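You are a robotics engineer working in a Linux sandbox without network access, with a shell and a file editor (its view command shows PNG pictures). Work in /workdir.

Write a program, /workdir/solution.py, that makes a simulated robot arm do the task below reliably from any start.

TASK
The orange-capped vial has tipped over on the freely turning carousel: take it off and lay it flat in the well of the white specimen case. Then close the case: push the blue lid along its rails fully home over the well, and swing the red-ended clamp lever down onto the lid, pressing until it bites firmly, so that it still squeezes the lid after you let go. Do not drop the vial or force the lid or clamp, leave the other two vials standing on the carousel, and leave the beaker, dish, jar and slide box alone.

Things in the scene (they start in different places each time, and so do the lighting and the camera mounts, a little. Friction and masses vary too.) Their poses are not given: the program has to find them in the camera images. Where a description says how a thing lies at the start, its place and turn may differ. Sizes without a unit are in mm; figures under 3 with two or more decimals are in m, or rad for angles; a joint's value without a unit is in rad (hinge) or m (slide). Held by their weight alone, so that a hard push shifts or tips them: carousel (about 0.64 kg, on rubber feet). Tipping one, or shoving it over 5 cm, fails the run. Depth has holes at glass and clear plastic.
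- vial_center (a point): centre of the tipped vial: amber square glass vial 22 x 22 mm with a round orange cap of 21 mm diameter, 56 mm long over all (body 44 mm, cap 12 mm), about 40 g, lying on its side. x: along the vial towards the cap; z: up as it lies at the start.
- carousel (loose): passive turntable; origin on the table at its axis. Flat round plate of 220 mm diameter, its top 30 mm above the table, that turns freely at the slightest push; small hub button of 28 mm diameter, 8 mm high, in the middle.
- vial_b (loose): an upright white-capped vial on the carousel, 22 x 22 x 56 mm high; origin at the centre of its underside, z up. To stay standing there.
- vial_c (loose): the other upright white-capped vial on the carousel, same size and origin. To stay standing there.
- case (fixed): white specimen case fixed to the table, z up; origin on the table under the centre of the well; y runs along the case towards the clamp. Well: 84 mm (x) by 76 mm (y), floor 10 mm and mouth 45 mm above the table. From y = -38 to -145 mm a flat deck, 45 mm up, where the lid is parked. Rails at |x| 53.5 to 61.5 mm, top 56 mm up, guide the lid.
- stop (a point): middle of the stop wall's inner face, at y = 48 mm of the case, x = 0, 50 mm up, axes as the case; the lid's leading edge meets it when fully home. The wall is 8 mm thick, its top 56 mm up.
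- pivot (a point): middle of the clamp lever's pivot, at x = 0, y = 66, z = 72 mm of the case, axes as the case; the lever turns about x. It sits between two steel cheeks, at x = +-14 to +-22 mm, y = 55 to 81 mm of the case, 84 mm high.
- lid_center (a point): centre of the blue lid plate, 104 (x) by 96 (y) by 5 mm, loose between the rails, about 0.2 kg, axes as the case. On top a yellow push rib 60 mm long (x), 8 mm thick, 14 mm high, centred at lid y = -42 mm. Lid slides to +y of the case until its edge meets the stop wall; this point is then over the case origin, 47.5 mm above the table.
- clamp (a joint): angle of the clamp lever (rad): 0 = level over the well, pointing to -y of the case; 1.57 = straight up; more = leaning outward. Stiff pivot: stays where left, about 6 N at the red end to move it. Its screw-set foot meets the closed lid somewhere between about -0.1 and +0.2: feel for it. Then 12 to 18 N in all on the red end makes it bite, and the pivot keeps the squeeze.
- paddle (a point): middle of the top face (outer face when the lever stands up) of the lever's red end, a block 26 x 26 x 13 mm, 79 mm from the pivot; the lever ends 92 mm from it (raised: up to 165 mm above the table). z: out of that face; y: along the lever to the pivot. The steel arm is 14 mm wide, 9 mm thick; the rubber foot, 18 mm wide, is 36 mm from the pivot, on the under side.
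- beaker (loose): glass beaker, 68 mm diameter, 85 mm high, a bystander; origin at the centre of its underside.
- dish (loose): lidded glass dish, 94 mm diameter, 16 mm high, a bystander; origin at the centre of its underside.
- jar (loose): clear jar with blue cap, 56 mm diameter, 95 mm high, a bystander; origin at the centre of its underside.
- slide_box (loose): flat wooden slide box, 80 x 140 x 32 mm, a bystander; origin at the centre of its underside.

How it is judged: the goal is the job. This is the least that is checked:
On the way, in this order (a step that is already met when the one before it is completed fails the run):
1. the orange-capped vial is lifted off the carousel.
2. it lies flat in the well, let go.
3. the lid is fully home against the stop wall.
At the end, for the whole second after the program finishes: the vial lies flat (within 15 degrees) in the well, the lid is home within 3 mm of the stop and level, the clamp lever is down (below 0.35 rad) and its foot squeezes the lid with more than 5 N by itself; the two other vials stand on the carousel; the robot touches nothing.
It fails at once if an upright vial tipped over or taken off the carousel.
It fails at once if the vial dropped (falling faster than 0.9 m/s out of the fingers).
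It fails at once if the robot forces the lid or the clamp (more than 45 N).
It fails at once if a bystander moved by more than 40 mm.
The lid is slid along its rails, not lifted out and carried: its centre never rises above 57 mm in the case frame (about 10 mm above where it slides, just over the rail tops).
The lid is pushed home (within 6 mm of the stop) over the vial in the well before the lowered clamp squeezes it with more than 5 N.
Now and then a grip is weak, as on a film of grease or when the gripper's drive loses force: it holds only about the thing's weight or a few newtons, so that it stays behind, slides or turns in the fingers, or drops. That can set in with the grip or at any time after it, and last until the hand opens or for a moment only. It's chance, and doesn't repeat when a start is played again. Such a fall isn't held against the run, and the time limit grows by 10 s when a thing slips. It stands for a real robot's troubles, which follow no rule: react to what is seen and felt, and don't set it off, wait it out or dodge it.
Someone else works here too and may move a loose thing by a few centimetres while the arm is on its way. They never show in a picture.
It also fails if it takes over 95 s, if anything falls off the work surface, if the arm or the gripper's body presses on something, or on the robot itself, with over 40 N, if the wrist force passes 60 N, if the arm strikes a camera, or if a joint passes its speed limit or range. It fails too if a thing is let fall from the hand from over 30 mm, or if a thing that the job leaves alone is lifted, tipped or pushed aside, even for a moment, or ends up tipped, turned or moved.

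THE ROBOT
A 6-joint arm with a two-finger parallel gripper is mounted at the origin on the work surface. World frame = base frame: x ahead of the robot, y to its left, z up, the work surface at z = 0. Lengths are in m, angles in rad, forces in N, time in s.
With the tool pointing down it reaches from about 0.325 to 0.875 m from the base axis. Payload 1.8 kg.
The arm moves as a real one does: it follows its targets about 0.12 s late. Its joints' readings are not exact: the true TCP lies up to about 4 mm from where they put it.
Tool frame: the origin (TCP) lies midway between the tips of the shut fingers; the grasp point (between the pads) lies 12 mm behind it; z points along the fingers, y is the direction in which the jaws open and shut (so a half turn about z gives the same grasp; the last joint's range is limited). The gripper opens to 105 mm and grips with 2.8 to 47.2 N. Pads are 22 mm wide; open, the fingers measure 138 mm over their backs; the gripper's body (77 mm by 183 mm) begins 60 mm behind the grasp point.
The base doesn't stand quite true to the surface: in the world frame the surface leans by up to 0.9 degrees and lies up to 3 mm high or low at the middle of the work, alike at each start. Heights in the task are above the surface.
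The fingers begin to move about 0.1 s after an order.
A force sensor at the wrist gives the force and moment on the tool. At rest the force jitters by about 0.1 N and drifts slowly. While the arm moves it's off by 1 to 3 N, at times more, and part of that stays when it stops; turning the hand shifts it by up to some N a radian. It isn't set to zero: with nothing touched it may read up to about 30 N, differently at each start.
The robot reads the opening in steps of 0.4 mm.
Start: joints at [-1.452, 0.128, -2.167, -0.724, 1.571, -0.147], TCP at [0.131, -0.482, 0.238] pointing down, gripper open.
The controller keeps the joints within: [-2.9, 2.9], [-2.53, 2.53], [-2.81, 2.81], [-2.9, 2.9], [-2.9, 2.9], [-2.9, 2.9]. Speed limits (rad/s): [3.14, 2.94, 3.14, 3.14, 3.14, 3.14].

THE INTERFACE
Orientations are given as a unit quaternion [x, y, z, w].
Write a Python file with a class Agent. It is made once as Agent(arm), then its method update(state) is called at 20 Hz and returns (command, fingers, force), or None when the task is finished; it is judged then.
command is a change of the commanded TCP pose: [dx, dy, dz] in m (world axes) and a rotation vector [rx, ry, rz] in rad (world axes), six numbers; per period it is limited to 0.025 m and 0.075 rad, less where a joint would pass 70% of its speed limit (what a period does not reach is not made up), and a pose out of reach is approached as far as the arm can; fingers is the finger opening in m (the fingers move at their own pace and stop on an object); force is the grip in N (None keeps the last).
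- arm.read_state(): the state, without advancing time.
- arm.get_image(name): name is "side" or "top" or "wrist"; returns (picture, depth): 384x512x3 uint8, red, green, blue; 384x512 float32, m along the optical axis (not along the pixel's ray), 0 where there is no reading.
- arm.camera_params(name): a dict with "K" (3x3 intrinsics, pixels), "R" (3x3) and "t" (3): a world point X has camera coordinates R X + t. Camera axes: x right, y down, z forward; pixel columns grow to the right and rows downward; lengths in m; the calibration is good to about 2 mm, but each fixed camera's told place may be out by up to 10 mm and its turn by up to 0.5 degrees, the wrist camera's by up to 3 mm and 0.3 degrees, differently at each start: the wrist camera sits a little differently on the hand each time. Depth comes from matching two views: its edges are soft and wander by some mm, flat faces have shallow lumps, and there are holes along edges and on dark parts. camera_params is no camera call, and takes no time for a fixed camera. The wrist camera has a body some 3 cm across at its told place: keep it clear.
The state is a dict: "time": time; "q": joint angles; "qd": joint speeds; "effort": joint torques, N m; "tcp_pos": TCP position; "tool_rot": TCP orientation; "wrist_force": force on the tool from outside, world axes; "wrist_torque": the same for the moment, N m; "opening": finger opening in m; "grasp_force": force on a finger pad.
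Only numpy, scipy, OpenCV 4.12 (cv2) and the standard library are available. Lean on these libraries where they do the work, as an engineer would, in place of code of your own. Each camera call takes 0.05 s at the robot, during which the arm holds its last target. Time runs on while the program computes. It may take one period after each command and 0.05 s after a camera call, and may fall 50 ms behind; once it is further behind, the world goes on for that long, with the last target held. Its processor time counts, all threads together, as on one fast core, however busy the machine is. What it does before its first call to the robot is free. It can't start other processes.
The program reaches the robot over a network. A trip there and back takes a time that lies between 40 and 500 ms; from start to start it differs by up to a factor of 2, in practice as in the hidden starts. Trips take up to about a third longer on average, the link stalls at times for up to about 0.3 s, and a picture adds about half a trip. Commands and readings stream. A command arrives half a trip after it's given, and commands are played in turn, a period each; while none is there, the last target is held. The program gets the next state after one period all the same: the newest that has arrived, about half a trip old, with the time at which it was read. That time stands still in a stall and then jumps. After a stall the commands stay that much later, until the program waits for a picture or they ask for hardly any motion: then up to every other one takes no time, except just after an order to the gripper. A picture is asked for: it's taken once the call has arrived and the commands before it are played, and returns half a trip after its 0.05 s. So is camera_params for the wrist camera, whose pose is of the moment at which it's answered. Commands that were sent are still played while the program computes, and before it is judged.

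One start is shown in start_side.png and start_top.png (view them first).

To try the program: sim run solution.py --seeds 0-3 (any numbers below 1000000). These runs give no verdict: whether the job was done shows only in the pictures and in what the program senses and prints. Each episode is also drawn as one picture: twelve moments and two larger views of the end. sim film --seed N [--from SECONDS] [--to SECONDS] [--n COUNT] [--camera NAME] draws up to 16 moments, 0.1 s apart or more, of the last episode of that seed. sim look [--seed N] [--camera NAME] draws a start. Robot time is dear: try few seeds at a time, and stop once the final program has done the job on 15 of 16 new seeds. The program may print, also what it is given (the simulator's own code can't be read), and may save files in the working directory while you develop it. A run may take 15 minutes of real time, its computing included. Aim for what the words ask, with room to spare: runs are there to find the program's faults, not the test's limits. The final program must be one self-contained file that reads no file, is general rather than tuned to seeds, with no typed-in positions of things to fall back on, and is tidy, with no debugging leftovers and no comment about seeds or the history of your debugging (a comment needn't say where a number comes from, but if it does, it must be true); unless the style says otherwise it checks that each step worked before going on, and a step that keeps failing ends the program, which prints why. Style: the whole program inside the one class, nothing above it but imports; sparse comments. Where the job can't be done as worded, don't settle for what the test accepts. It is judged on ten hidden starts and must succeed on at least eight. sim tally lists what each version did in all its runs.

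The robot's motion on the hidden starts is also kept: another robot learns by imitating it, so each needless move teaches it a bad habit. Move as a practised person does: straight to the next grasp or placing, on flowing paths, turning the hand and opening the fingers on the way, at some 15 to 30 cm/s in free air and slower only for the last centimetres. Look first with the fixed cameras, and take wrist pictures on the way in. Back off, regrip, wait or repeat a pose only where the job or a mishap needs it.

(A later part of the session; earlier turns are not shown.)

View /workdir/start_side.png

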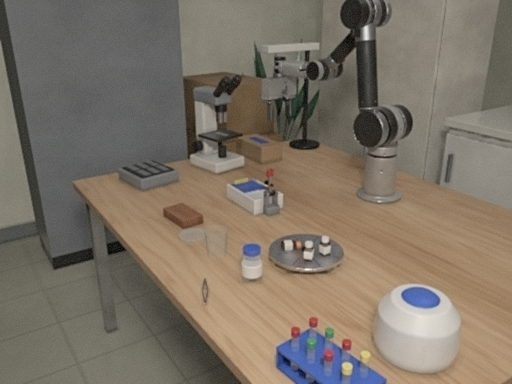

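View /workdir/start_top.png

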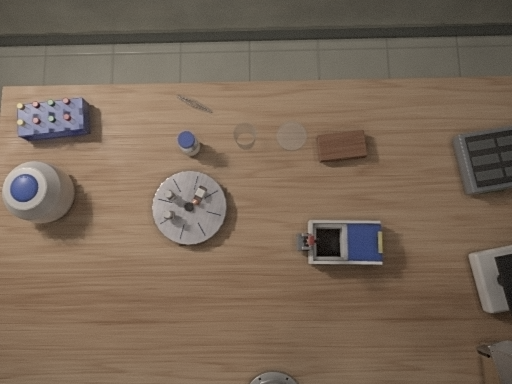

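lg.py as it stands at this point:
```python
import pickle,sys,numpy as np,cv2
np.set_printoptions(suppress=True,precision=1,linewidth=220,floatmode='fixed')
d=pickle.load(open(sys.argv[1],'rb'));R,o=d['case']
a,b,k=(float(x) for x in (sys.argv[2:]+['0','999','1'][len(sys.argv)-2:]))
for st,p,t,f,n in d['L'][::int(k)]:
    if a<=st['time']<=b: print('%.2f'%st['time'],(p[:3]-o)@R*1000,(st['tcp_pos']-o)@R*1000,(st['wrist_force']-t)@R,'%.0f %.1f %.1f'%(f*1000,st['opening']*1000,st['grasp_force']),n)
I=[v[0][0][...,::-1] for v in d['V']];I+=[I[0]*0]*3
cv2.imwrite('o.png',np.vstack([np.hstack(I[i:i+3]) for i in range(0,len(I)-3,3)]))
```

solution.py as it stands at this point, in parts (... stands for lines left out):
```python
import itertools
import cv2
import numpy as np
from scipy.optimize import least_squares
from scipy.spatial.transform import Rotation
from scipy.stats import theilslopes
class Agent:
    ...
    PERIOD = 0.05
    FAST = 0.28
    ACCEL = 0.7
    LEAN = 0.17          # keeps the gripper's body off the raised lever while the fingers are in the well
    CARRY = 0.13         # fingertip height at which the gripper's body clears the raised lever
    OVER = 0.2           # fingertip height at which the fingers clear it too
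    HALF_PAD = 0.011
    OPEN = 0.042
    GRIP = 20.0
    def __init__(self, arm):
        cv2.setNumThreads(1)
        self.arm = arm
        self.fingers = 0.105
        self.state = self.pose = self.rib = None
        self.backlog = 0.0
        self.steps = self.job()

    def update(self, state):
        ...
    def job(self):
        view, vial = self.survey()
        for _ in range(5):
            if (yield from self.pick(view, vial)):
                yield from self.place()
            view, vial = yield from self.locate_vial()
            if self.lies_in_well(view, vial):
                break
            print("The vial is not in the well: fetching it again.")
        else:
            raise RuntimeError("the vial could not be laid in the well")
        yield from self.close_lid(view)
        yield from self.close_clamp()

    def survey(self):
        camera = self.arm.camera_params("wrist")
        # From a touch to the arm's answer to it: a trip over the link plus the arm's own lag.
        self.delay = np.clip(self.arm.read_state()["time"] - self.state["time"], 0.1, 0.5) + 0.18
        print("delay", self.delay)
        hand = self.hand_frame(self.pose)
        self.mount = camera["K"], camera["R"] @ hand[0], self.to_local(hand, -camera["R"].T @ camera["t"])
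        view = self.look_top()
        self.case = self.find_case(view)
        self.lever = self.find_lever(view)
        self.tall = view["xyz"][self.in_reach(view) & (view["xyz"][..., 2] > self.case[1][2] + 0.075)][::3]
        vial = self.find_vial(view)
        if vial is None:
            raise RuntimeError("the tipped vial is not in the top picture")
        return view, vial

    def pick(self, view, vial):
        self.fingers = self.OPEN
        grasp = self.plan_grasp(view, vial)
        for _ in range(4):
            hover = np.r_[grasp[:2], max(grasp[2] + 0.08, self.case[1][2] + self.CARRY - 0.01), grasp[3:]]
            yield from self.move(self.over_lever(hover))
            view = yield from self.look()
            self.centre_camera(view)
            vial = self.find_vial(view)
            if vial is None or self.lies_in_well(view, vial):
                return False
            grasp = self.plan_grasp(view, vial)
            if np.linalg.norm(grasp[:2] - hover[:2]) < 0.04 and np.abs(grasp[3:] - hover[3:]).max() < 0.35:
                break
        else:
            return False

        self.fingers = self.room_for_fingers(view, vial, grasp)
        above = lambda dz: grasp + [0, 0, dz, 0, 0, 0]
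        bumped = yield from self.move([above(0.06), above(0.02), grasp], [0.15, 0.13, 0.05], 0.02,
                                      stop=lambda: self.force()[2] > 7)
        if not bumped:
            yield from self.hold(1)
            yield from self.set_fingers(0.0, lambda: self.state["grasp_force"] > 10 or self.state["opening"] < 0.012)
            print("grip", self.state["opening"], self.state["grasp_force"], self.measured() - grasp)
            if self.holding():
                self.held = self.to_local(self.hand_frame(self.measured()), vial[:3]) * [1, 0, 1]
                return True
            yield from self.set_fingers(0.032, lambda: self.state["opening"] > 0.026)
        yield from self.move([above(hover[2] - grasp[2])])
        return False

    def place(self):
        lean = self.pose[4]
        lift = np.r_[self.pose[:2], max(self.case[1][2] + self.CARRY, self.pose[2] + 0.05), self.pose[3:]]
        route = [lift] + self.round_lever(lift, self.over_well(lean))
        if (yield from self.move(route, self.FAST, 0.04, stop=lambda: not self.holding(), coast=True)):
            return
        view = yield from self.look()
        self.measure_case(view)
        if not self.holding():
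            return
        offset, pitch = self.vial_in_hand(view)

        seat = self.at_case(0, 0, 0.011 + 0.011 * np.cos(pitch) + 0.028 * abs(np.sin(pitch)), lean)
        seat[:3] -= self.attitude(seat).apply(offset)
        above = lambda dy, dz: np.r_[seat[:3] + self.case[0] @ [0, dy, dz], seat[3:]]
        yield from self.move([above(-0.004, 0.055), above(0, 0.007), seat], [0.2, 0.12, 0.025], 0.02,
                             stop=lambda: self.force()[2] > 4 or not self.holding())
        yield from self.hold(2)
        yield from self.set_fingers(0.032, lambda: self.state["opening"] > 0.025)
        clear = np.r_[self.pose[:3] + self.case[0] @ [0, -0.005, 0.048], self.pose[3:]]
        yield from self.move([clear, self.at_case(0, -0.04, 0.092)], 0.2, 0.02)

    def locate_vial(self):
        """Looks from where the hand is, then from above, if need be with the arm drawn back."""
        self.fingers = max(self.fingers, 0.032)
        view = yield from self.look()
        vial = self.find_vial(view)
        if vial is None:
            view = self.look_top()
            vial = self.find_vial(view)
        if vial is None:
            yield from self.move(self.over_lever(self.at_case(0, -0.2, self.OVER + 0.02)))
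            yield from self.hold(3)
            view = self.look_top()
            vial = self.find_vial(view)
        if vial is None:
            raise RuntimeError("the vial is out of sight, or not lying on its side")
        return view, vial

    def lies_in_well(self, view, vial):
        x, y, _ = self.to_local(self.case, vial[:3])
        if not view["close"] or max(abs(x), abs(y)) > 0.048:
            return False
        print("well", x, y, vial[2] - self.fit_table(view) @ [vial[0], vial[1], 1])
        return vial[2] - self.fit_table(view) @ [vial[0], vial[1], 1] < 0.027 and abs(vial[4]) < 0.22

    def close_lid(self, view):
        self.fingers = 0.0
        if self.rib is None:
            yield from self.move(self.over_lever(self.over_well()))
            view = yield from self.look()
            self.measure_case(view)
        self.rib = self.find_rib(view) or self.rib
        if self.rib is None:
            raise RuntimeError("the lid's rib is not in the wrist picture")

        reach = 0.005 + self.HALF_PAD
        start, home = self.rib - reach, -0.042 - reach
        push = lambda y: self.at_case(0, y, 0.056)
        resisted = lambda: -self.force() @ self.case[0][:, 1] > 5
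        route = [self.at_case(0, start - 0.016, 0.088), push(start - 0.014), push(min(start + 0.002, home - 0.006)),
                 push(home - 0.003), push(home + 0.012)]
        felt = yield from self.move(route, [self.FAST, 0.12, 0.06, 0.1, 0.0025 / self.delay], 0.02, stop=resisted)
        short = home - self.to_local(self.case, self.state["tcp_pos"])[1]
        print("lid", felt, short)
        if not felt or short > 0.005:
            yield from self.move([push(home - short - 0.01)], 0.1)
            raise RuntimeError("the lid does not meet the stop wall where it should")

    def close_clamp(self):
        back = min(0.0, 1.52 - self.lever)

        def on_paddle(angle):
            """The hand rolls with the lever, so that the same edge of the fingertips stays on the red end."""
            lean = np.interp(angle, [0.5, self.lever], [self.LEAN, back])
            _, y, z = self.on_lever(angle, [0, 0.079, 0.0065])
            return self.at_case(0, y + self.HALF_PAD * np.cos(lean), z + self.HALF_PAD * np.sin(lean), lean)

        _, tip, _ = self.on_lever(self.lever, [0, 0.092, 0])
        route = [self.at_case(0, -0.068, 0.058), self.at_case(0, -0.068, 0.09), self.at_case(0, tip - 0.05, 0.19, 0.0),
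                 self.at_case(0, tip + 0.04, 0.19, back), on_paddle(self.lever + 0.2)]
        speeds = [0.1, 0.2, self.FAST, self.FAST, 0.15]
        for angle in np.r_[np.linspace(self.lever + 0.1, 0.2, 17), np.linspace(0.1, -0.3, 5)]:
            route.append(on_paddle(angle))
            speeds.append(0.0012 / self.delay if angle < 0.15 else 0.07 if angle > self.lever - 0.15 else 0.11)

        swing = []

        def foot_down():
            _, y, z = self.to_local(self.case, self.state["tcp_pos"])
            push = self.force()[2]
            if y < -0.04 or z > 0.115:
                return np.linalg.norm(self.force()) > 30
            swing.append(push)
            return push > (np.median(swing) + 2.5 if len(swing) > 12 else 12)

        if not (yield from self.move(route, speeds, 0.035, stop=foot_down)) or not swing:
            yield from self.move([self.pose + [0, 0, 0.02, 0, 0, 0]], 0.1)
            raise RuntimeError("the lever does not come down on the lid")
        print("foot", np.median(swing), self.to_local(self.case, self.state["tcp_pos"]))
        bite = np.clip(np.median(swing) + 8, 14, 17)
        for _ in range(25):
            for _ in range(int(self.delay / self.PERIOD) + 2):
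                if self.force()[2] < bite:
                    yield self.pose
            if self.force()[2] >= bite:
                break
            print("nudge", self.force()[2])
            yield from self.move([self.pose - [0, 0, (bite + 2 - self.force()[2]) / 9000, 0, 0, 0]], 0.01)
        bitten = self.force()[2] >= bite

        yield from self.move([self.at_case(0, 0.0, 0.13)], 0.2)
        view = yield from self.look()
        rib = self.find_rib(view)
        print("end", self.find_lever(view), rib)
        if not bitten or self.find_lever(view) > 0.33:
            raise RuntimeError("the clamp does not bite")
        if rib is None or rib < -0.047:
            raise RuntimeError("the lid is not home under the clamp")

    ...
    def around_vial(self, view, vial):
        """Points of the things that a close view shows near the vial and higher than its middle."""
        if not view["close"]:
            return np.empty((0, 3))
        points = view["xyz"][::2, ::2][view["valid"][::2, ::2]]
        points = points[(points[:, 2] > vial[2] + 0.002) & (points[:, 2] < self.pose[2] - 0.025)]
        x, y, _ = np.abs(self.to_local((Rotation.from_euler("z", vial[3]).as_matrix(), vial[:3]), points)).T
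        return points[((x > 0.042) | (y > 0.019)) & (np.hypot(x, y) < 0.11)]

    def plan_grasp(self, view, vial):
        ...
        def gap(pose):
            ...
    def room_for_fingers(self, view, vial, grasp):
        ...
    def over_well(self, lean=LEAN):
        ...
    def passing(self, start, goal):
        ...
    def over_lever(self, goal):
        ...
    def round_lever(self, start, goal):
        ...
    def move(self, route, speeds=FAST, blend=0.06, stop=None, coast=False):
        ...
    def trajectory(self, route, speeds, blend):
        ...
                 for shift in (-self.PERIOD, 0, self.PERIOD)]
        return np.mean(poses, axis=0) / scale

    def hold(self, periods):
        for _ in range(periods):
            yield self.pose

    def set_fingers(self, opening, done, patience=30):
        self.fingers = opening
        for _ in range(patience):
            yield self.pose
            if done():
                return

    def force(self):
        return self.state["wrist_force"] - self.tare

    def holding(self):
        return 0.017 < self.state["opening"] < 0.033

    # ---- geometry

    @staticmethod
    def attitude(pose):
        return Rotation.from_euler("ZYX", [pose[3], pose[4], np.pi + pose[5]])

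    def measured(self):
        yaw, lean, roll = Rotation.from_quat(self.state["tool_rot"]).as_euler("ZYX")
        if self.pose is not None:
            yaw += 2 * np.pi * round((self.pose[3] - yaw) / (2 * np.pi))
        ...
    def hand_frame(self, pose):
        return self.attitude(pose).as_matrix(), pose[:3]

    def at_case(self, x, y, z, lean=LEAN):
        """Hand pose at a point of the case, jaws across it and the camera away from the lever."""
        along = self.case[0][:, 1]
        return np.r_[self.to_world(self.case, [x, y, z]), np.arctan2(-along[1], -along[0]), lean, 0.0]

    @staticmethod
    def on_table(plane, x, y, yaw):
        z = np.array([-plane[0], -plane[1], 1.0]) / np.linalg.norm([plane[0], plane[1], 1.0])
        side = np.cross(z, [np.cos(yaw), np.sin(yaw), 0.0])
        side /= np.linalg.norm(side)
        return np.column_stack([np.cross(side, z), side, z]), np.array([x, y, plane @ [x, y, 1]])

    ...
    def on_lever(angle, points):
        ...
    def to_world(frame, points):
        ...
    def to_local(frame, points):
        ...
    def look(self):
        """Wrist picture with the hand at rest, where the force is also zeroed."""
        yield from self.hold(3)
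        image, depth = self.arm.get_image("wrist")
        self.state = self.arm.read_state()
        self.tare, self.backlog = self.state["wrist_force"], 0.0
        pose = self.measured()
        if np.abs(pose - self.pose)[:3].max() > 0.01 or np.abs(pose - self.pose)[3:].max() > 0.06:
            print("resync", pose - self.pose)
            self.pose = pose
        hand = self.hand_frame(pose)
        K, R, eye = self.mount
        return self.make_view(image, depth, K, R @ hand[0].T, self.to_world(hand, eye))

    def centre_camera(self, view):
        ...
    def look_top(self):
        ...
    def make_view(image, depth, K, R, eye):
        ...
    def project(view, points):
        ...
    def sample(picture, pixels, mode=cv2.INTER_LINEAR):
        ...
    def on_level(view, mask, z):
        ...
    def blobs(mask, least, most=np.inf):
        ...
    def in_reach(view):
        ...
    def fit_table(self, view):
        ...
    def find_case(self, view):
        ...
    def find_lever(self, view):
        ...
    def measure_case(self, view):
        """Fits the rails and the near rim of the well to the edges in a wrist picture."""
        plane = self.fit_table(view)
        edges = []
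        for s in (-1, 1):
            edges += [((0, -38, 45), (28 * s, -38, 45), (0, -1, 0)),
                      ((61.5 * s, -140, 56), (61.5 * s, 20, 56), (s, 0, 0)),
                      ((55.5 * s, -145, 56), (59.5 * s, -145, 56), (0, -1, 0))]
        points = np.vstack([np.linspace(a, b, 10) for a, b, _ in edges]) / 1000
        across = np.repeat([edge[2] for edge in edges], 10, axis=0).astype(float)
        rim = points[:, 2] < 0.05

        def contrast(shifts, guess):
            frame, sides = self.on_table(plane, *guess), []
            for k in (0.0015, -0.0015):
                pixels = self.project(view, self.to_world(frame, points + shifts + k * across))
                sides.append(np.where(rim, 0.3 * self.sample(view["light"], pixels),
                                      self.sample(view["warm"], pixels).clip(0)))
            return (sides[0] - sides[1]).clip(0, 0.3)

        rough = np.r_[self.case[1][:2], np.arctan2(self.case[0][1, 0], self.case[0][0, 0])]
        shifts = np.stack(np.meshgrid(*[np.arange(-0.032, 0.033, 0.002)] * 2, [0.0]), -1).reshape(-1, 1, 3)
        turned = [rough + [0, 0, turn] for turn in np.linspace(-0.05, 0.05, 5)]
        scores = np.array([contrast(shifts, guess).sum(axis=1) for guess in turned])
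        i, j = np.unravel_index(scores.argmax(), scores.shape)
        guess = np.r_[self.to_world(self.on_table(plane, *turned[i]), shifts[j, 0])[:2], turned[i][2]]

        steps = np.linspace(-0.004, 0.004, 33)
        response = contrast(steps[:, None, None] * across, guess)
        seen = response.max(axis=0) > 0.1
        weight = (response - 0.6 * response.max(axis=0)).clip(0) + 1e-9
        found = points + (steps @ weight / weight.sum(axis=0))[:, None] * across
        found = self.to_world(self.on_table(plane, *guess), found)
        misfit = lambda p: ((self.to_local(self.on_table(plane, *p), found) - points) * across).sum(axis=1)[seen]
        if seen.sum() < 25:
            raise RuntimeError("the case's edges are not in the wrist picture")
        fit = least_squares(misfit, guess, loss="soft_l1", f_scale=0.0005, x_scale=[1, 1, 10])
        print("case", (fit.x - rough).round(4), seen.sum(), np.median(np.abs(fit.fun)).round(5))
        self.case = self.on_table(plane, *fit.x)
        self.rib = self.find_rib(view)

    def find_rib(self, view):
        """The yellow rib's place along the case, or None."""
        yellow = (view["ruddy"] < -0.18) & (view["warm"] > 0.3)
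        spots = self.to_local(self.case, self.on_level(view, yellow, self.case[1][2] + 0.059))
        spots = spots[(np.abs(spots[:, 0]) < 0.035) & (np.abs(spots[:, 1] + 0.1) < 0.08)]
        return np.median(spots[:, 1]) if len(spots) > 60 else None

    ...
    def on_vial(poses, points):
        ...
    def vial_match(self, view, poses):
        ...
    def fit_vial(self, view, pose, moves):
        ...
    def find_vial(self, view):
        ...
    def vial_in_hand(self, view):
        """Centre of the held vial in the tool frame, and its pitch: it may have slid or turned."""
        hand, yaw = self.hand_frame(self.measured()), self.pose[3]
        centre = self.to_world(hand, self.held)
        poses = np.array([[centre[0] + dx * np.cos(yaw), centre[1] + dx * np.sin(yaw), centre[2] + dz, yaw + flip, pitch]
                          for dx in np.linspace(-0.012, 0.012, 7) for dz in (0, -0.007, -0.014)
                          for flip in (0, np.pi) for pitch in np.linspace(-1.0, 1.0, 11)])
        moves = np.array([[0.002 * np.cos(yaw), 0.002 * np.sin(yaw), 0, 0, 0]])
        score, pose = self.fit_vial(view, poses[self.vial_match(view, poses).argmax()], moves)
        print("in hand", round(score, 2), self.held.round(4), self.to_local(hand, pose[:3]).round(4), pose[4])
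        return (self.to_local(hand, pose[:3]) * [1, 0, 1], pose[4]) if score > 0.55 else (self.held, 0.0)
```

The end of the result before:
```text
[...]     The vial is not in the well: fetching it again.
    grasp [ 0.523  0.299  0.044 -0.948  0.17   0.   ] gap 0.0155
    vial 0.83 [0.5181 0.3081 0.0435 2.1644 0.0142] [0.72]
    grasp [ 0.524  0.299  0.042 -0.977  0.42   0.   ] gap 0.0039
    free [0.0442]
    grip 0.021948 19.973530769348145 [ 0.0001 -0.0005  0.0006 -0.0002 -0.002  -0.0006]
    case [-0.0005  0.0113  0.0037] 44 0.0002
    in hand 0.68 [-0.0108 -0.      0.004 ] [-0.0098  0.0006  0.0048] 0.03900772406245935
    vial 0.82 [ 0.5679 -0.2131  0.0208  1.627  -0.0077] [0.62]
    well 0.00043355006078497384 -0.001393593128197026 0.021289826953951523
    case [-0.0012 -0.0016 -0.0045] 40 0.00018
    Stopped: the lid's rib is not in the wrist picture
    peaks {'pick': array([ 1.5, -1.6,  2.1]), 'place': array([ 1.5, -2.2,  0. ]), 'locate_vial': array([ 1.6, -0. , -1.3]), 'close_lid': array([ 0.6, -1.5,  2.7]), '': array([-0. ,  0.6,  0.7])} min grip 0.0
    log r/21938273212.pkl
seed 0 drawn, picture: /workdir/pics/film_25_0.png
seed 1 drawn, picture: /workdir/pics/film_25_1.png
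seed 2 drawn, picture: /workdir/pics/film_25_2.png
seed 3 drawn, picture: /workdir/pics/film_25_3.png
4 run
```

```bash
cd /workdir; python3 lg.py r/21925099410.pkl 0 0; cp o.png o2.png; python3 lg.py r/21938273212.pkl 6 10 1;python3 lg.py r/21939045892.pkl 0 1.2;  python3 lg.py r/21938273212.pkl 0 0
```

View /workdir/o.png

View /workdir/o2.png

```text
0.00 [-532.8 -185.7  238.0] [-533.0 -185.9  238.0] [-0.8 -6.7 -2.9] 42 105.3 0.0 pick/move
6.02 [-16.0 522.2  33.5] [-15.0 522.2  45.7] [0.2 0.0 0.0] 0 40.5 0.0 pick/set_fingers
6.07 [-16.0 522.2  33.5] [-15.0 522.2  43.5] [ 0.2 -0.2  0.5] 0 40.5 0.0 pick/set_fingers
6.12 [-16.0 522.2  33.5] [-15.2 522.1  40.6] [ 0.4 -0.5  0.0] 0 40.5 0.0 pick/set_fingers
6.16 [-16.0 522.2  33.5] [-15.4 522.0  38.9] [ 0.2 -0.5  0.2] 0 40.5 0.0 pick/set_fingers
6.22 [-16.0 522.2  33.5] [-15.8 521.9  36.1] [-0.3 -0.0  0.0] 0 40.5 0.0 pick/set_fingers
6.27 [-16.0 522.2  33.5] [-16.2 521.7  34.5] [ 0.1  0.4 -0.1] 0 40.5 0.0 pick/set_fingers
6.32 [-16.0 522.2  33.5] [-16.4 521.7  33.8] [ 0.2  0.1 -0.1] 0 40.5 0.0 pick/set_fingers
6.37 [-16.0 522.2  33.5] [-16.3 521.7  33.8] [0.3 0.2 0.2] 0 40.2 0.0 pick/set_fingers
6.42 [-16.0 522.2  33.5] [-16.2 521.7  33.9] [0.4 0.0 0.2] 0 34.2 0.0 pick/set_fingers
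6.47 [-16.0 522.2  33.5] [-16.2 521.7  33.9] [0.3 0.1 0.2] 0 27.5 0.0 pick/set_fingers
6.52 [-16.0 522.2  33.8] [-16.1 521.8  33.9] [ 0.1 -0.1  0.6] 0 21.9 20.0 place/move
6.57 [-16.0 522.2  35.0] [-16.1 521.8  33.9] [0.3 0.1 0.7] 0 21.9 20.0 place/move
6.62 [-16.0 522.2  37.6] [-16.1 521.7  33.9] [0.2 0.1 0.5] 0 21.9 20.0 place/move
6.67 [-16.0 522.3  42.0] [-16.1 521.8  33.9] [ 0.3 -0.0  0.6] 0 21.9 20.0 place/move
6.72 [-16.1 522.3  48.1] [-16.1 521.8  33.9] [0.4 0.1 0.7] 0 21.9 4.7 place/move
6.78 [-16.1 522.4  56.0] [-16.1 521.7  33.9] [0.4 0.2 0.4] 0 21.9 1.5 place/move
6.83 [-16.1 522.6  65.6] [-16.1 521.8  33.9] [0.3 0.1 0.3] 0 21.9 1.3 place/move
6.87 [-16.2 522.7  76.9] [-16.1 521.7  33.9] [0.4 0.2 0.4] 0 21.9 1.3 place/move
6.92 [-16.2 522.7  89.3] [-16.1 521.7  33.9] [0.5 0.1 0.3] 0 21.9 1.3 place/move
6.96 [-16.5 521.9 101.3] [-16.1 521.7  34.0] [ 0.3  0.3 -0.6] 0 21.9 1.3 place/move
7.03 [-16.9 519.7 111.7] [-16.6 521.6  36.1] [ 0.8 -0.4 -1.0] 0 21.9 1.3 place/move
7.07 [-17.6 515.6 120.0] [-17.3 521.4  38.8] [ 0.5 -0.3 -0.9] 0 21.9 1.3 place/move
7.12 [-18.7 509.6 126.2] [-17.6 521.5  46.0] [ 1.0  0.1 -2.1] 0 21.9 1.3 place/move
7.17 [-20.1 501.6 130.6] [-17.5 521.6  53.1] [ 0.0 -0.2 -1.3] 0 17.1 0.0 place/move
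7.22 [-21.4 493.5 132.6] [-17.7 521.6  62.9] [ 0.5 -0.1 -1.1] 0 6.0 0.0 place/move
7.28 [-22.5 487.4 134.1] [-18.7 521.5  75.5] [ 0.4  0.1 -0.9] 0 1.9 0.0 place/move
7.32 [-23.2 483.4 135.1] [-19.6 521.4  85.1] [-0.1 -0.2 -0.1] 0 0.7 0.0 place/move
7.32 [-23.5 481.3 135.6] [-19.6 521.4  85.1] [-0.1 -0.2 -0.1] 0 0.7 0.0 place/move
7.42 [-23.5 481.3 135.6] [-21.5 520.6 110.1] [ 0.1  1.4 -0.1] 32 0.4 0.0 locate_vial/look/hold
7.47 [-23.5 481.3 135.6] [-20.9 518.9 119.0] [0.5 1.4 0.9] 32 0.4 0.0 locate_vial/look/hold
7.52 [-23.5 481.3 135.6] [-19.9 514.6 127.8] [1.5 0.1 0.1] 32 0.4 0.0 locate_vial/look/hold
7.57 [-23.5 481.0 135.6] [-19.7 510.1 133.3] [ 0.3 -0.3  0.9] 32 0.4 0.0 locate_vial/move
8.48 [-23.5 479.9 135.9] [-23.6 480.9 136.0] [ 0.0  0.1 -0.0] 32 32.0 0.0 locate_vial/move
8.53 [-23.4 477.4 136.4] [-23.6 480.9 136.0] [ 0.1  0.1 -0.0] 32 32.0 0.0 locate_vial/move
8.57 [-23.2 473.1 137.3] [-23.7 480.9 136.0] [ 0.0  0.0 -0.0] 32 32.0 0.0 locate_vial/move
8.62 [-23.0 467.2 138.5] [-23.7 480.9 136.0] [-0.1  0.3 -0.1] 32 32.0 0.0 locate_vial/move
8.68 [-22.7 459.6 140.1] [-23.7 480.9 136.0] [ 0.0  0.2 -0.1] 32 32.0 0.0 locate_vial/move
8.73 [-22.4 450.3 142.0] [-23.6 480.9 136.2] [-0.0  0.2 -0.2] 32 32.0 0.0 locate_vial/move
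8.78 [-22.0 439.3 144.3] [-23.6 480.9 136.5] [-0.1  0.4 -0.2] 32 32.0 0.0 locate_vial/move
8.83 [-21.5 426.9 146.9] [-23.3 480.3 137.1] [-0.2  0.7  0.5] 32 32.0 0.0 locate_vial/move
8.88 [-21.0 413.7 149.7] [-23.3 478.4 137.3] [ 0.1 -0.0 -0.1] 32 32.0 0.0 locate_vial/move
8.93 [-20.5 400.2 152.5] [-23.6 475.2 137.4] [ 0.4  0.2 -0.2] 32 32.0 0.0 locate_vial/move
8.97 [-20.0 386.6 155.3] [-23.7 471.4 137.9] [ 1.3  0.2 -0.2] 32 32.0 0.0 locate_vial/move
9.03 [-19.5 373.1 158.1] [-23.5 465.3 139.1] [ 1.0  1.2 -0.2] 32 32.0 0.0 locate_vial/move
9.08 [-19.0 359.6 160.9] [-23.1 455.7 141.1] [ 0.7  1.8 -0.5] 32 32.0 0.0 locate_vial/move
9.12 [-18.5 346.0 163.7] [-22.7 449.4 142.5] [ 1.1  0.0 -0.5] 32 32.0 0.0 locate_vial/move
9.18 [-18.1 332.5 166.6] [-22.1 437.6 145.3] [0.7 0.2 1.0] 32 32.0 0.0 locate_vial/move
9.22 [-17.6 319.0 169.4] [-21.6 426.0 147.9] [ 0.1  0.9 -0.3] 32 32.0 0.0 locate_vial/move
9.28 [-17.1 305.5 172.2] [-21.1 413.3 150.6] [-0.8 -0.1 -0.2] 32 32.0 0.0 locate_vial/move
9.33 [-16.6 291.9 175.0] [-20.4 397.7 154.1] [-0.5 -1.1  0.1] 32 32.0 0.0 locate_vial/move
9.38 [-16.1 278.4 177.8] [-19.9 386.4 156.6] [-1.2  0.6  0.6] 32 32.0 0.0 locate_vial/move
9.43 [-15.6 264.9 180.6] [-19.3 370.5 160.1] [-0.9 -0.0  0.3] 32 32.0 0.0 locate_vial/move
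9.47 [-15.1 251.4 183.5] [-18.8 359.2 162.6] [-0.2 -0.7  0.6] 32 32.0 0.0 locate_vial/move
9.53 [-14.6 237.8 186.3] [-18.3 343.4 165.9] [-0.2 -0.3  1.0] 32 32.0 0.0 locate_vial/move
9.58 [-14.1 224.3 189.1] [-17.8 329.8 168.8] [-0.1 -0.6  1.3] 32 32.0 0.0 locate_vial/move
9.63 [-13.6 210.8 191.9] [-17.6 316.3 171.4] [-0.4  0.3  0.8] 32 32.0 0.0 locate_vial/move
9.68 [-13.1 197.2 194.7] [-18.0 302.9 173.5] [ 0.2 -0.8  1.3] 32 32.0 0.0 locate_vial/move
9.72 [-12.6 183.7 197.5] [-18.8 291.7 174.8] [ 0.2 -0.3  0.2] 32 32.0 0.0 locate_vial/move
9.78 [-12.1 170.1 200.2] [-20.3 276.3 176.3] [-0.7  0.3  0.0] 32 32.0 0.0 locate_vial/move
9.83 [-11.6 156.5 202.5] [-20.8 263.0 178.3] [-0.1 -0.5 -0.1] 32 32.0 0.0 locate_vial/move
9.88 [-11.1 142.9 204.5] [-20.3 249.7 181.0] [ 1.0 -0.5  0.3] 32 32.0 0.0 locate_vial/move
9.93 [-10.6 129.2 206.2] [-19.8 238.5 183.4] [ 1.3 -0.4  0.9] 32 32.0 0.0 locate_vial/move
9.98 [-10.1 115.4 207.4] [-19.1 222.8 186.7] [ 0.3 -1.0 -1.6] 32 32.0 0.0 locate_vial/move
0.00 [-218.5 -389.1  240.3] [-218.6 -389.4  240.3] [  1.6   7.6 -11.7] 42 105.3 0.0 pick/move
0.57 [-218.1 -388.0  240.2] [-218.6 -389.4  240.3] [  1.6   7.4 -11.8] 42 105.3 0.0 pick/move
0.61 [-217.3 -385.5  240.0] [-218.6 -389.4  240.3] [  1.7   7.6 -11.6] 42 105.3 0.0 pick/move
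0.68 [-216.0 -381.5  239.8] [-218.6 -389.4  240.3] [  1.6   7.6 -11.6] 42 105.3 0.0 pick/move
0.72 [-214.2 -375.8  239.4] [-218.6 -389.4  240.3] [  1.6   7.6 -11.7] 42 105.3 0.0 pick/move
0.77 [-211.9 -368.5  238.9] [-218.6 -389.4  240.3] [  1.5   7.5 -11.7] 42 105.3 0.0 pick/move
0.82 [-209.1 -359.6  238.3] [-218.6 -389.4  240.3] [  1.6   7.4 -11.8] 42 105.3 0.0 pick/move
0.88 [-205.7 -349.0  237.6] [-218.6 -389.4  240.3] [  1.6   7.7 -11.7] 42 104.2 0.0 pick/move
0.92 [-201.9 -337.1  236.8] [-218.6 -389.4  240.3] [  1.6   7.6 -11.7] 42 99.0 0.0 pick/move
0.97 [-197.8 -324.4  236.0] [-218.5 -389.3  240.4] [  0.8   7.1 -12.4] 42 89.3 0.0 pick/move
1.02 [-193.7 -311.4  235.1] [-217.5 -388.6  241.4] [  2.2   7.0 -11.2] 42 80.0 0.0 pick/move
1.07 [-189.6 -298.4  234.2] [-216.2 -385.8  241.6] [  1.1   7.2 -11.4] 42 72.2 0.0 pick/move
1.12 [-185.4 -285.4  233.4] [-214.4 -379.7  240.9] [  0.8   7.2 -11.8] 42 62.9 0.0 pick/move
1.17 [-181.3 -272.4  232.5] [-212.1 -371.8  240.2] [  1.9   7.0 -12.4] 42 53.2 0.0 pick/move
0.00 [-450.2 -240.4  240.1] [-450.3 -240.6  240.1] [ 3.3 -0.2  0.3] 42 105.3 0.0 pick/move
```

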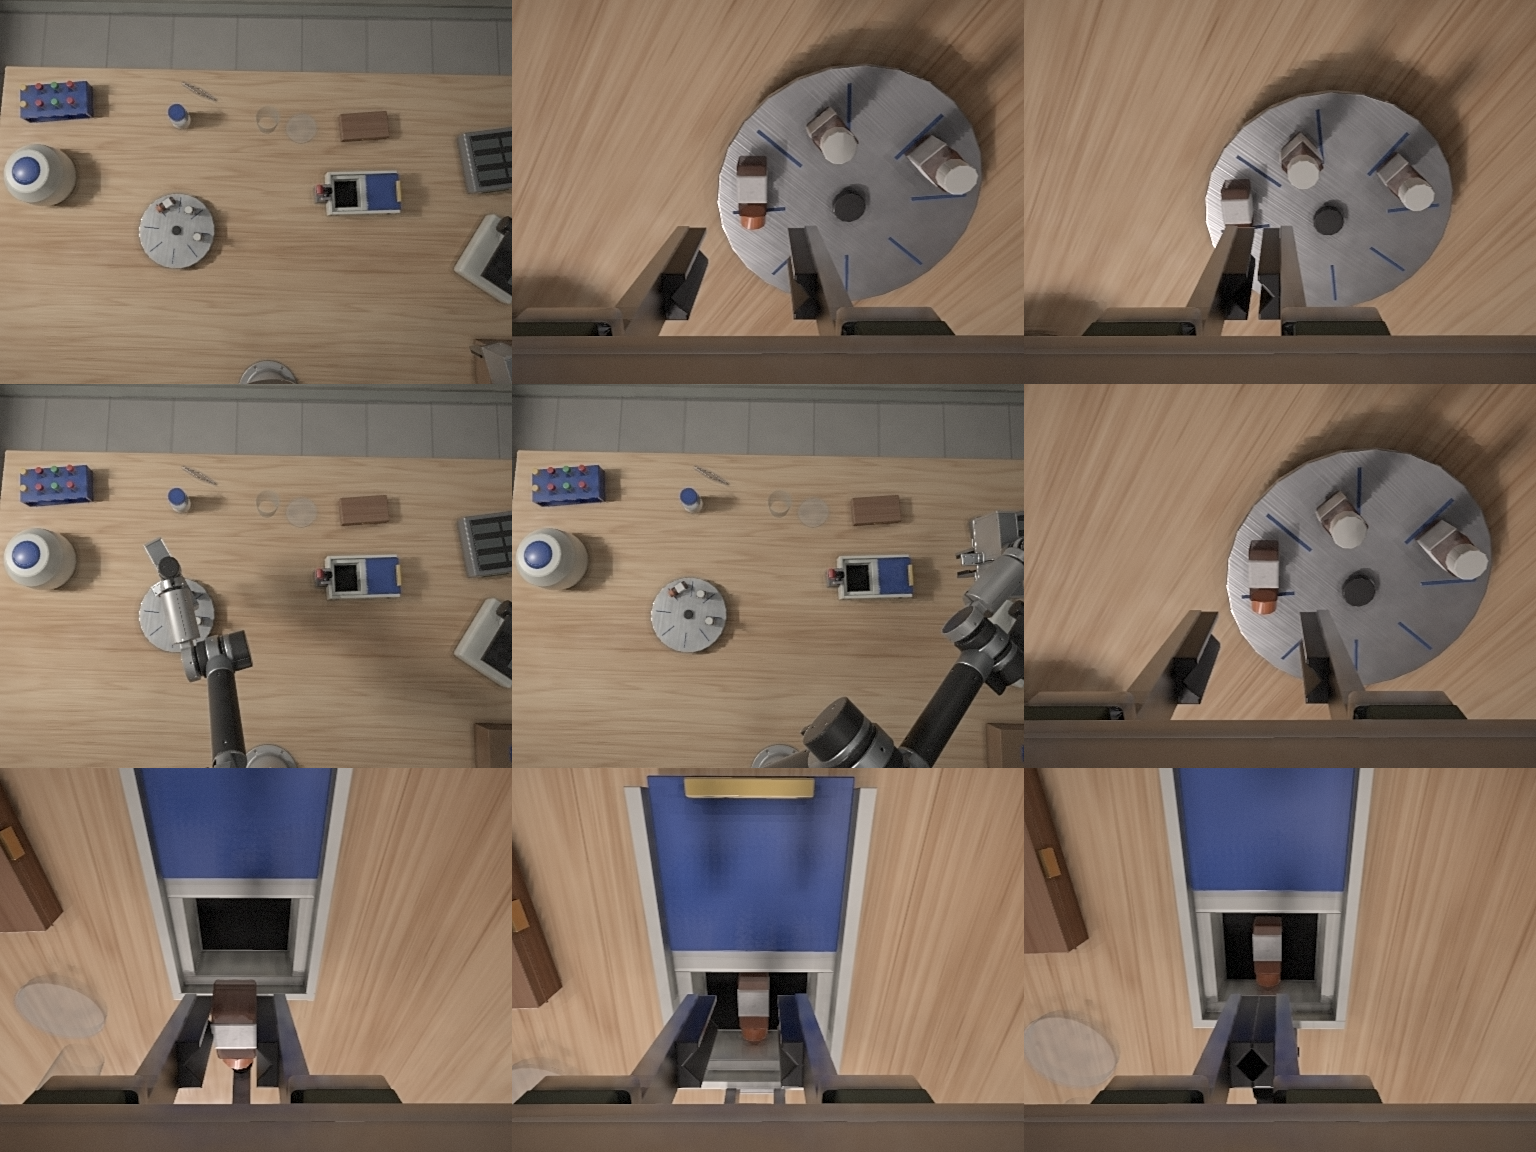

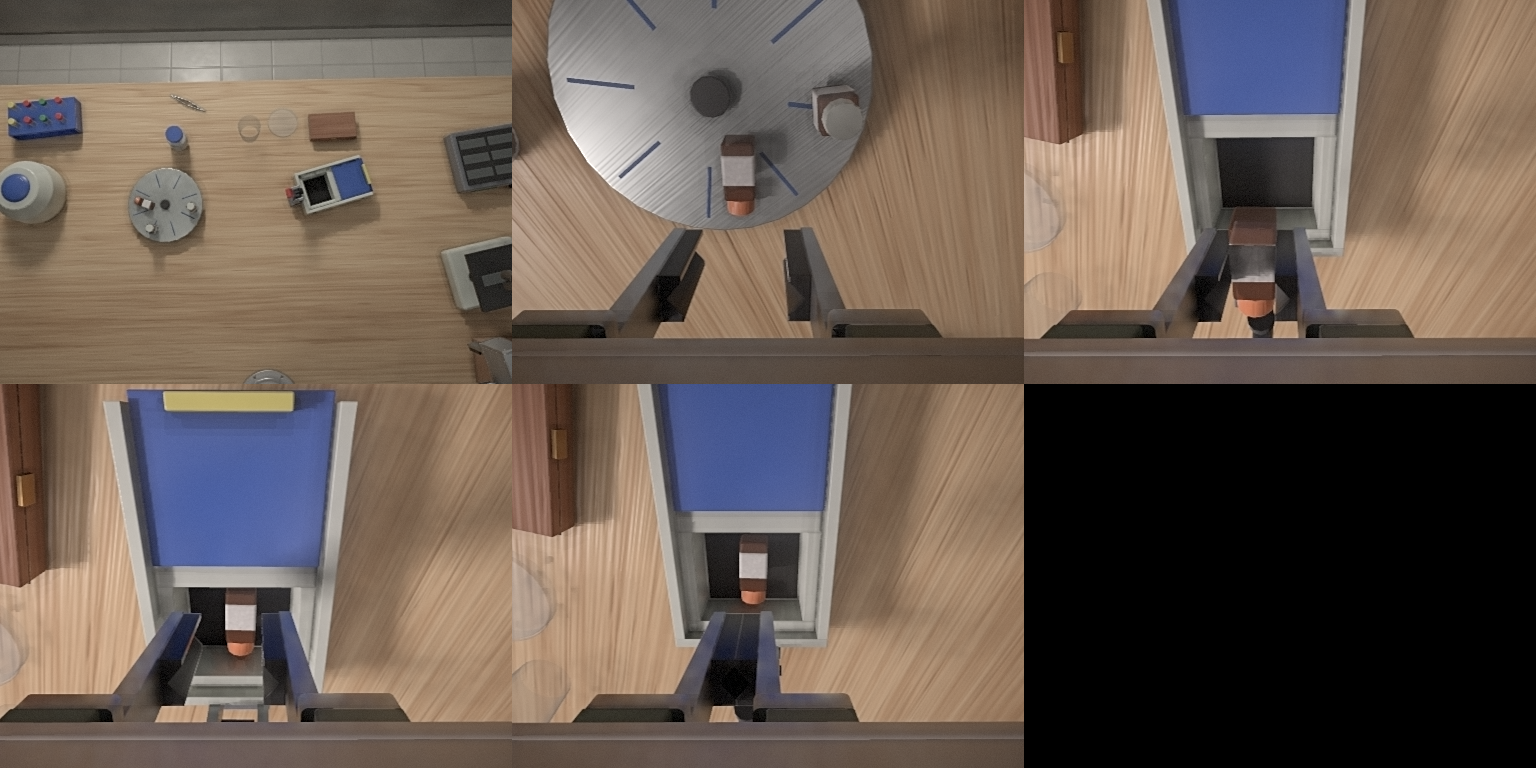

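```bash
cd /workdir; python3 - <<'E'
s=open('solution.py').read()
def between(a,b,new):
    global s
    i=s.index(a);j=s.index(b,i);s=s[:i]+new+s[j:]
def rep(a,b):
    global s
    assert a in s,a
    s=s.replace(a,b)
between("        # From a touch to","        hand = self.hand_frame(self.pose)\n        self.mount","")
rep("self.state = self.pose = self.rib = None\n        self.backlog = 0.0","self.state = self.pose = self.lid = None\n        self.backlog = 0.0    # commands held up by stalls of the link\n        self.delay = 0.7      # from a touch to the arm's answer to it")
rep('''        image, depth = self.arm.get_image("wrist")
        self.state = self.arm.read_state()
''','''        asked = self.state["time"]
        image, depth = self.arm.get_image("wrist")
        self.state = self.arm.read_state()
        self.delay = min(self.delay, 0.17 + max(0.1, (self.state["time"] - asked - 0.05) / 1.5))
''')
between("    def pick(","        self.fingers = self.room_for",'''    def pick(self, view, vial):
        self.fingers = self.OPEN
        for _ in range(5):
            grasp = self.plan_grasp(view, vial)
            hover = np.r_[grasp[:2], max(grasp[2] + 0.08, self.case[1][2] + self.CARRY - 0.01), grasp[3:]]
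            off = np.abs(hover - self.pose)
            if view["close"] and np.hypot(*off[:2]) < 0.04 and off[3:].max() < 0.35:
                break
            yield from self.move(self.over_lever(hover))
            view = yield from self.look()
            self.centre_camera(view)
            vial = self.find_vial(view)
            if vial is None or self.lies_in_well(view, vial):
                return False
        else:
            return False

''')
between("        if not bumped:","    def place(",'''        for _ in range(0 if bumped else 3):
            yield from self.set_fingers(0.0, lambda: self.state["grasp_force"] > self.GRIP / 2)
            print("grip", self.state["opening"], self.state["grasp_force"], self.measured() - grasp)
            gripped = self.holding()
            if gripped and self.state["grasp_force"] > self.GRIP / 2:
                self.held = self.to_local(self.hand_frame(self.measured()), vial[:3]) * [1, 0, 1]
                return True
            yield from self.set_fingers(0.03, lambda: self.state["opening"] > 0.027)
            if not gripped:
                break
        yield from self.move([above(hover[2] - grasp[2])])
        return False

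''')
rep('''stop=lambda: not self.holding(), coast=True)):
            return
''','''stop=lambda: not self.holding(), coast=True)):
            self.fingers = self.OPEN
            lost = self.measured()
            lost[2] = lift[2] + 0.02
            yield from self.move([lost])
            return
''')
rep('''        if not self.holding():
            return
        offset''','''        if not self.holding():
            yield from self.set_fingers(self.OPEN, lambda: self.state["opening"] > 0.02)
            return
        offset''')
rep("        self.fingers = max(self.fingers, 0.032)\n","")
between("    def close_lid(","        push = lambda y",'''    def close_lid(self):
        self.fingers = 0.0
        if self.lid is None:
            yield from self.move(self.over_lever(self.over_well()))
            self.measure_case((yield from self.look()))

        home = -0.047 - self.HALF_PAD
        start = home + self.lid
''')
rep("yield from self.close_lid(view)","yield from self.close_lid()")
rep('''        rib = self.find_rib(view)
        print("end", self.find_lever(view), rib)''','''        print("end", self.find_lever(view), self.find_lid(view), self.delay)''')
rep("if rib is None or rib < -0.047:","if self.find_lid(view) < -0.004:")
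rep("        self.rib = self.find_rib(view)\n","        self.lid = self.find_lid(view)\n        print('lid at', self.lid)\n")
between("    def find_rib(","    @staticmethod\n    def on_vial",'''    def find_lid(self, view):
        """The lid centre's place along the case, from its leading edge."""
        x, y, z = self.to_local(self.case, self.on_level(view, view["warm"] < -0.3, self.case[1][2] + 0.05)).T
        height = self.to_local(self.case, view["xyz"][view["warm"] < -0.3])[:, 2]
        y = y[(np.abs(np.abs(x) - 0.038) < 0.008) & (np.abs(y + 0.05) < 0.11) & (np.abs(height - 0.048) < 0.012)]
        if len(y) < 200:
            raise RuntimeError("the lid is not in the wrist picture")
        return np.sort(y)[-20] - 0.048

''')
rep('''                      ((55.5 * s, -145''','''                      ((40 * s, 56, 56), (59 * s, 56, 56), (0, 1, 0)),
                      ((55.5 * s, -145''')
rep('''        points = view["xyz"][::2, ::2][view["valid"][::2, ::2]]
''','''        sharp = cv2.morphologyEx(view["xyz"][..., 2].copy(), cv2.MORPH_GRADIENT, np.ones((3, 3))) < 0.006
        points = view["xyz"][::2, ::2][(view["valid"] & sharp)[::2, ::2]]
''')
rep("0.0012 / self.delay","0.0013 / self.delay")
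rep('''    def set_fingers(self, opening, done, patience=30):
        self.fingers = opening
        for _ in range(patience):''','''    def set_fingers(self, opening, done):
        self.fingers = opening
        for _ in range(int((self.delay + 0.6) / self.PERIOD + self.backlog)):''')
rep("score > 0.55","score > 0.5")
open('solution.py','w').write(s)
E
cat > rp.py <<'E'
import pickle,glob,sys,numpy as np,time
from solution import Agent
np.set_printoptions(suppress=True,precision=4,linewidth=200)
for f in sorted(glob.glob('r/*')):
    d=pickle.load(open(f,'rb'));A=Agent(None);print(f)
    for a,st,pose,case in d['V'][1:]:
        v=A.make_view(*a);A.case=case;A.state=st;A.pose=pose
        y=A.to_local(case,pose[:3])
        if not v['close']: continue
        if y[1]>.1:
            p=A.find_vial(v)
            if p is not None:
                n=A.around_vial(v,p);print(' near',len(n),np.sort(np.linalg.norm(n[:,:2]-p[:2],axis=1))[:3])
        else:
            A.case=d['case'];L=A.to_local(A.case,v['xyz']);k=(v['ruddy']>.25)&(v['warm']>.3)&v['valid']&(abs(L[...,1]+.012)<.008)&(abs(L[...,0])<.008)&(L[...,2]>.06)&(L[...,2]<.11)
            if k.sum()>50: print(' paddle',np.median(L[k],0),np.polyfit(L[k][:,1],L[k][:,2],1))
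            print(' lid',A.find_lid(v))
E
python3 rp.py
```

```text
r/21678471922.pkl
vial 0.82 [ 0.5499  0.1572  0.0435  1.0948 -0.0106] [0.73]
 near 207 [0.0963 0.0964 0.0964]
 lid -0.0921511570677788
 lid -0.09355484953006699
 paddle [ 0.0001 -0.0121  0.0799] [-0.0294  0.0796]
 lid 0.0008156530830012165
r/21925099410.pkl
vial 0.82 [0.5577 0.3478 0.0431 1.2028 0.0642] [0.74]
 near 248 [0.0679 0.0681 0.0684]
 lid -0.10358213910385969
 lid -0.10599125774358514
 lid -0.10368235293995644
r/21934273935.pkl
vial 0.83 [ 0.3874  0.2007  0.0417  1.1748 -0.0046] [0.72]
 near 170 [0.1011 0.1015 0.1015]
 lid -0.0970579497077787
 lid -0.09798430385223761
 paddle [-0.     -0.0124  0.0907] [-0.1418  0.089 ]
 lid -0.000737715301476996
r/21938273212.pkl
vial 0.83 [0.5192 0.3086 0.0425 2.1728 0.0031] [0.71]
 near 206 [0.0646 0.0657 0.0659]
vial 0 None []
vial 0.83 [0.5181 0.3081 0.0435 2.1644 0.0142] [0.72]
 near 216 [0.0653 0.0654 0.066 ]
 lid -0.10309338460118983
 lid -0.10464173862799911
 lid -0.1040515825438614
r/21939045892.pkl
vial 0.82 [0.5493 0.1573 0.0427 1.0976 0.0104] [0.73]
 near 210 [0.0963 0.0965 0.0967]
 lid -0.09291912278064081
 lid -0.09390720179585238
 lid -0.09195845355090854
 paddle [-0.     -0.0121  0.0805] [-0.0189  0.0803]
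 lid 0.0019478157606096017
```

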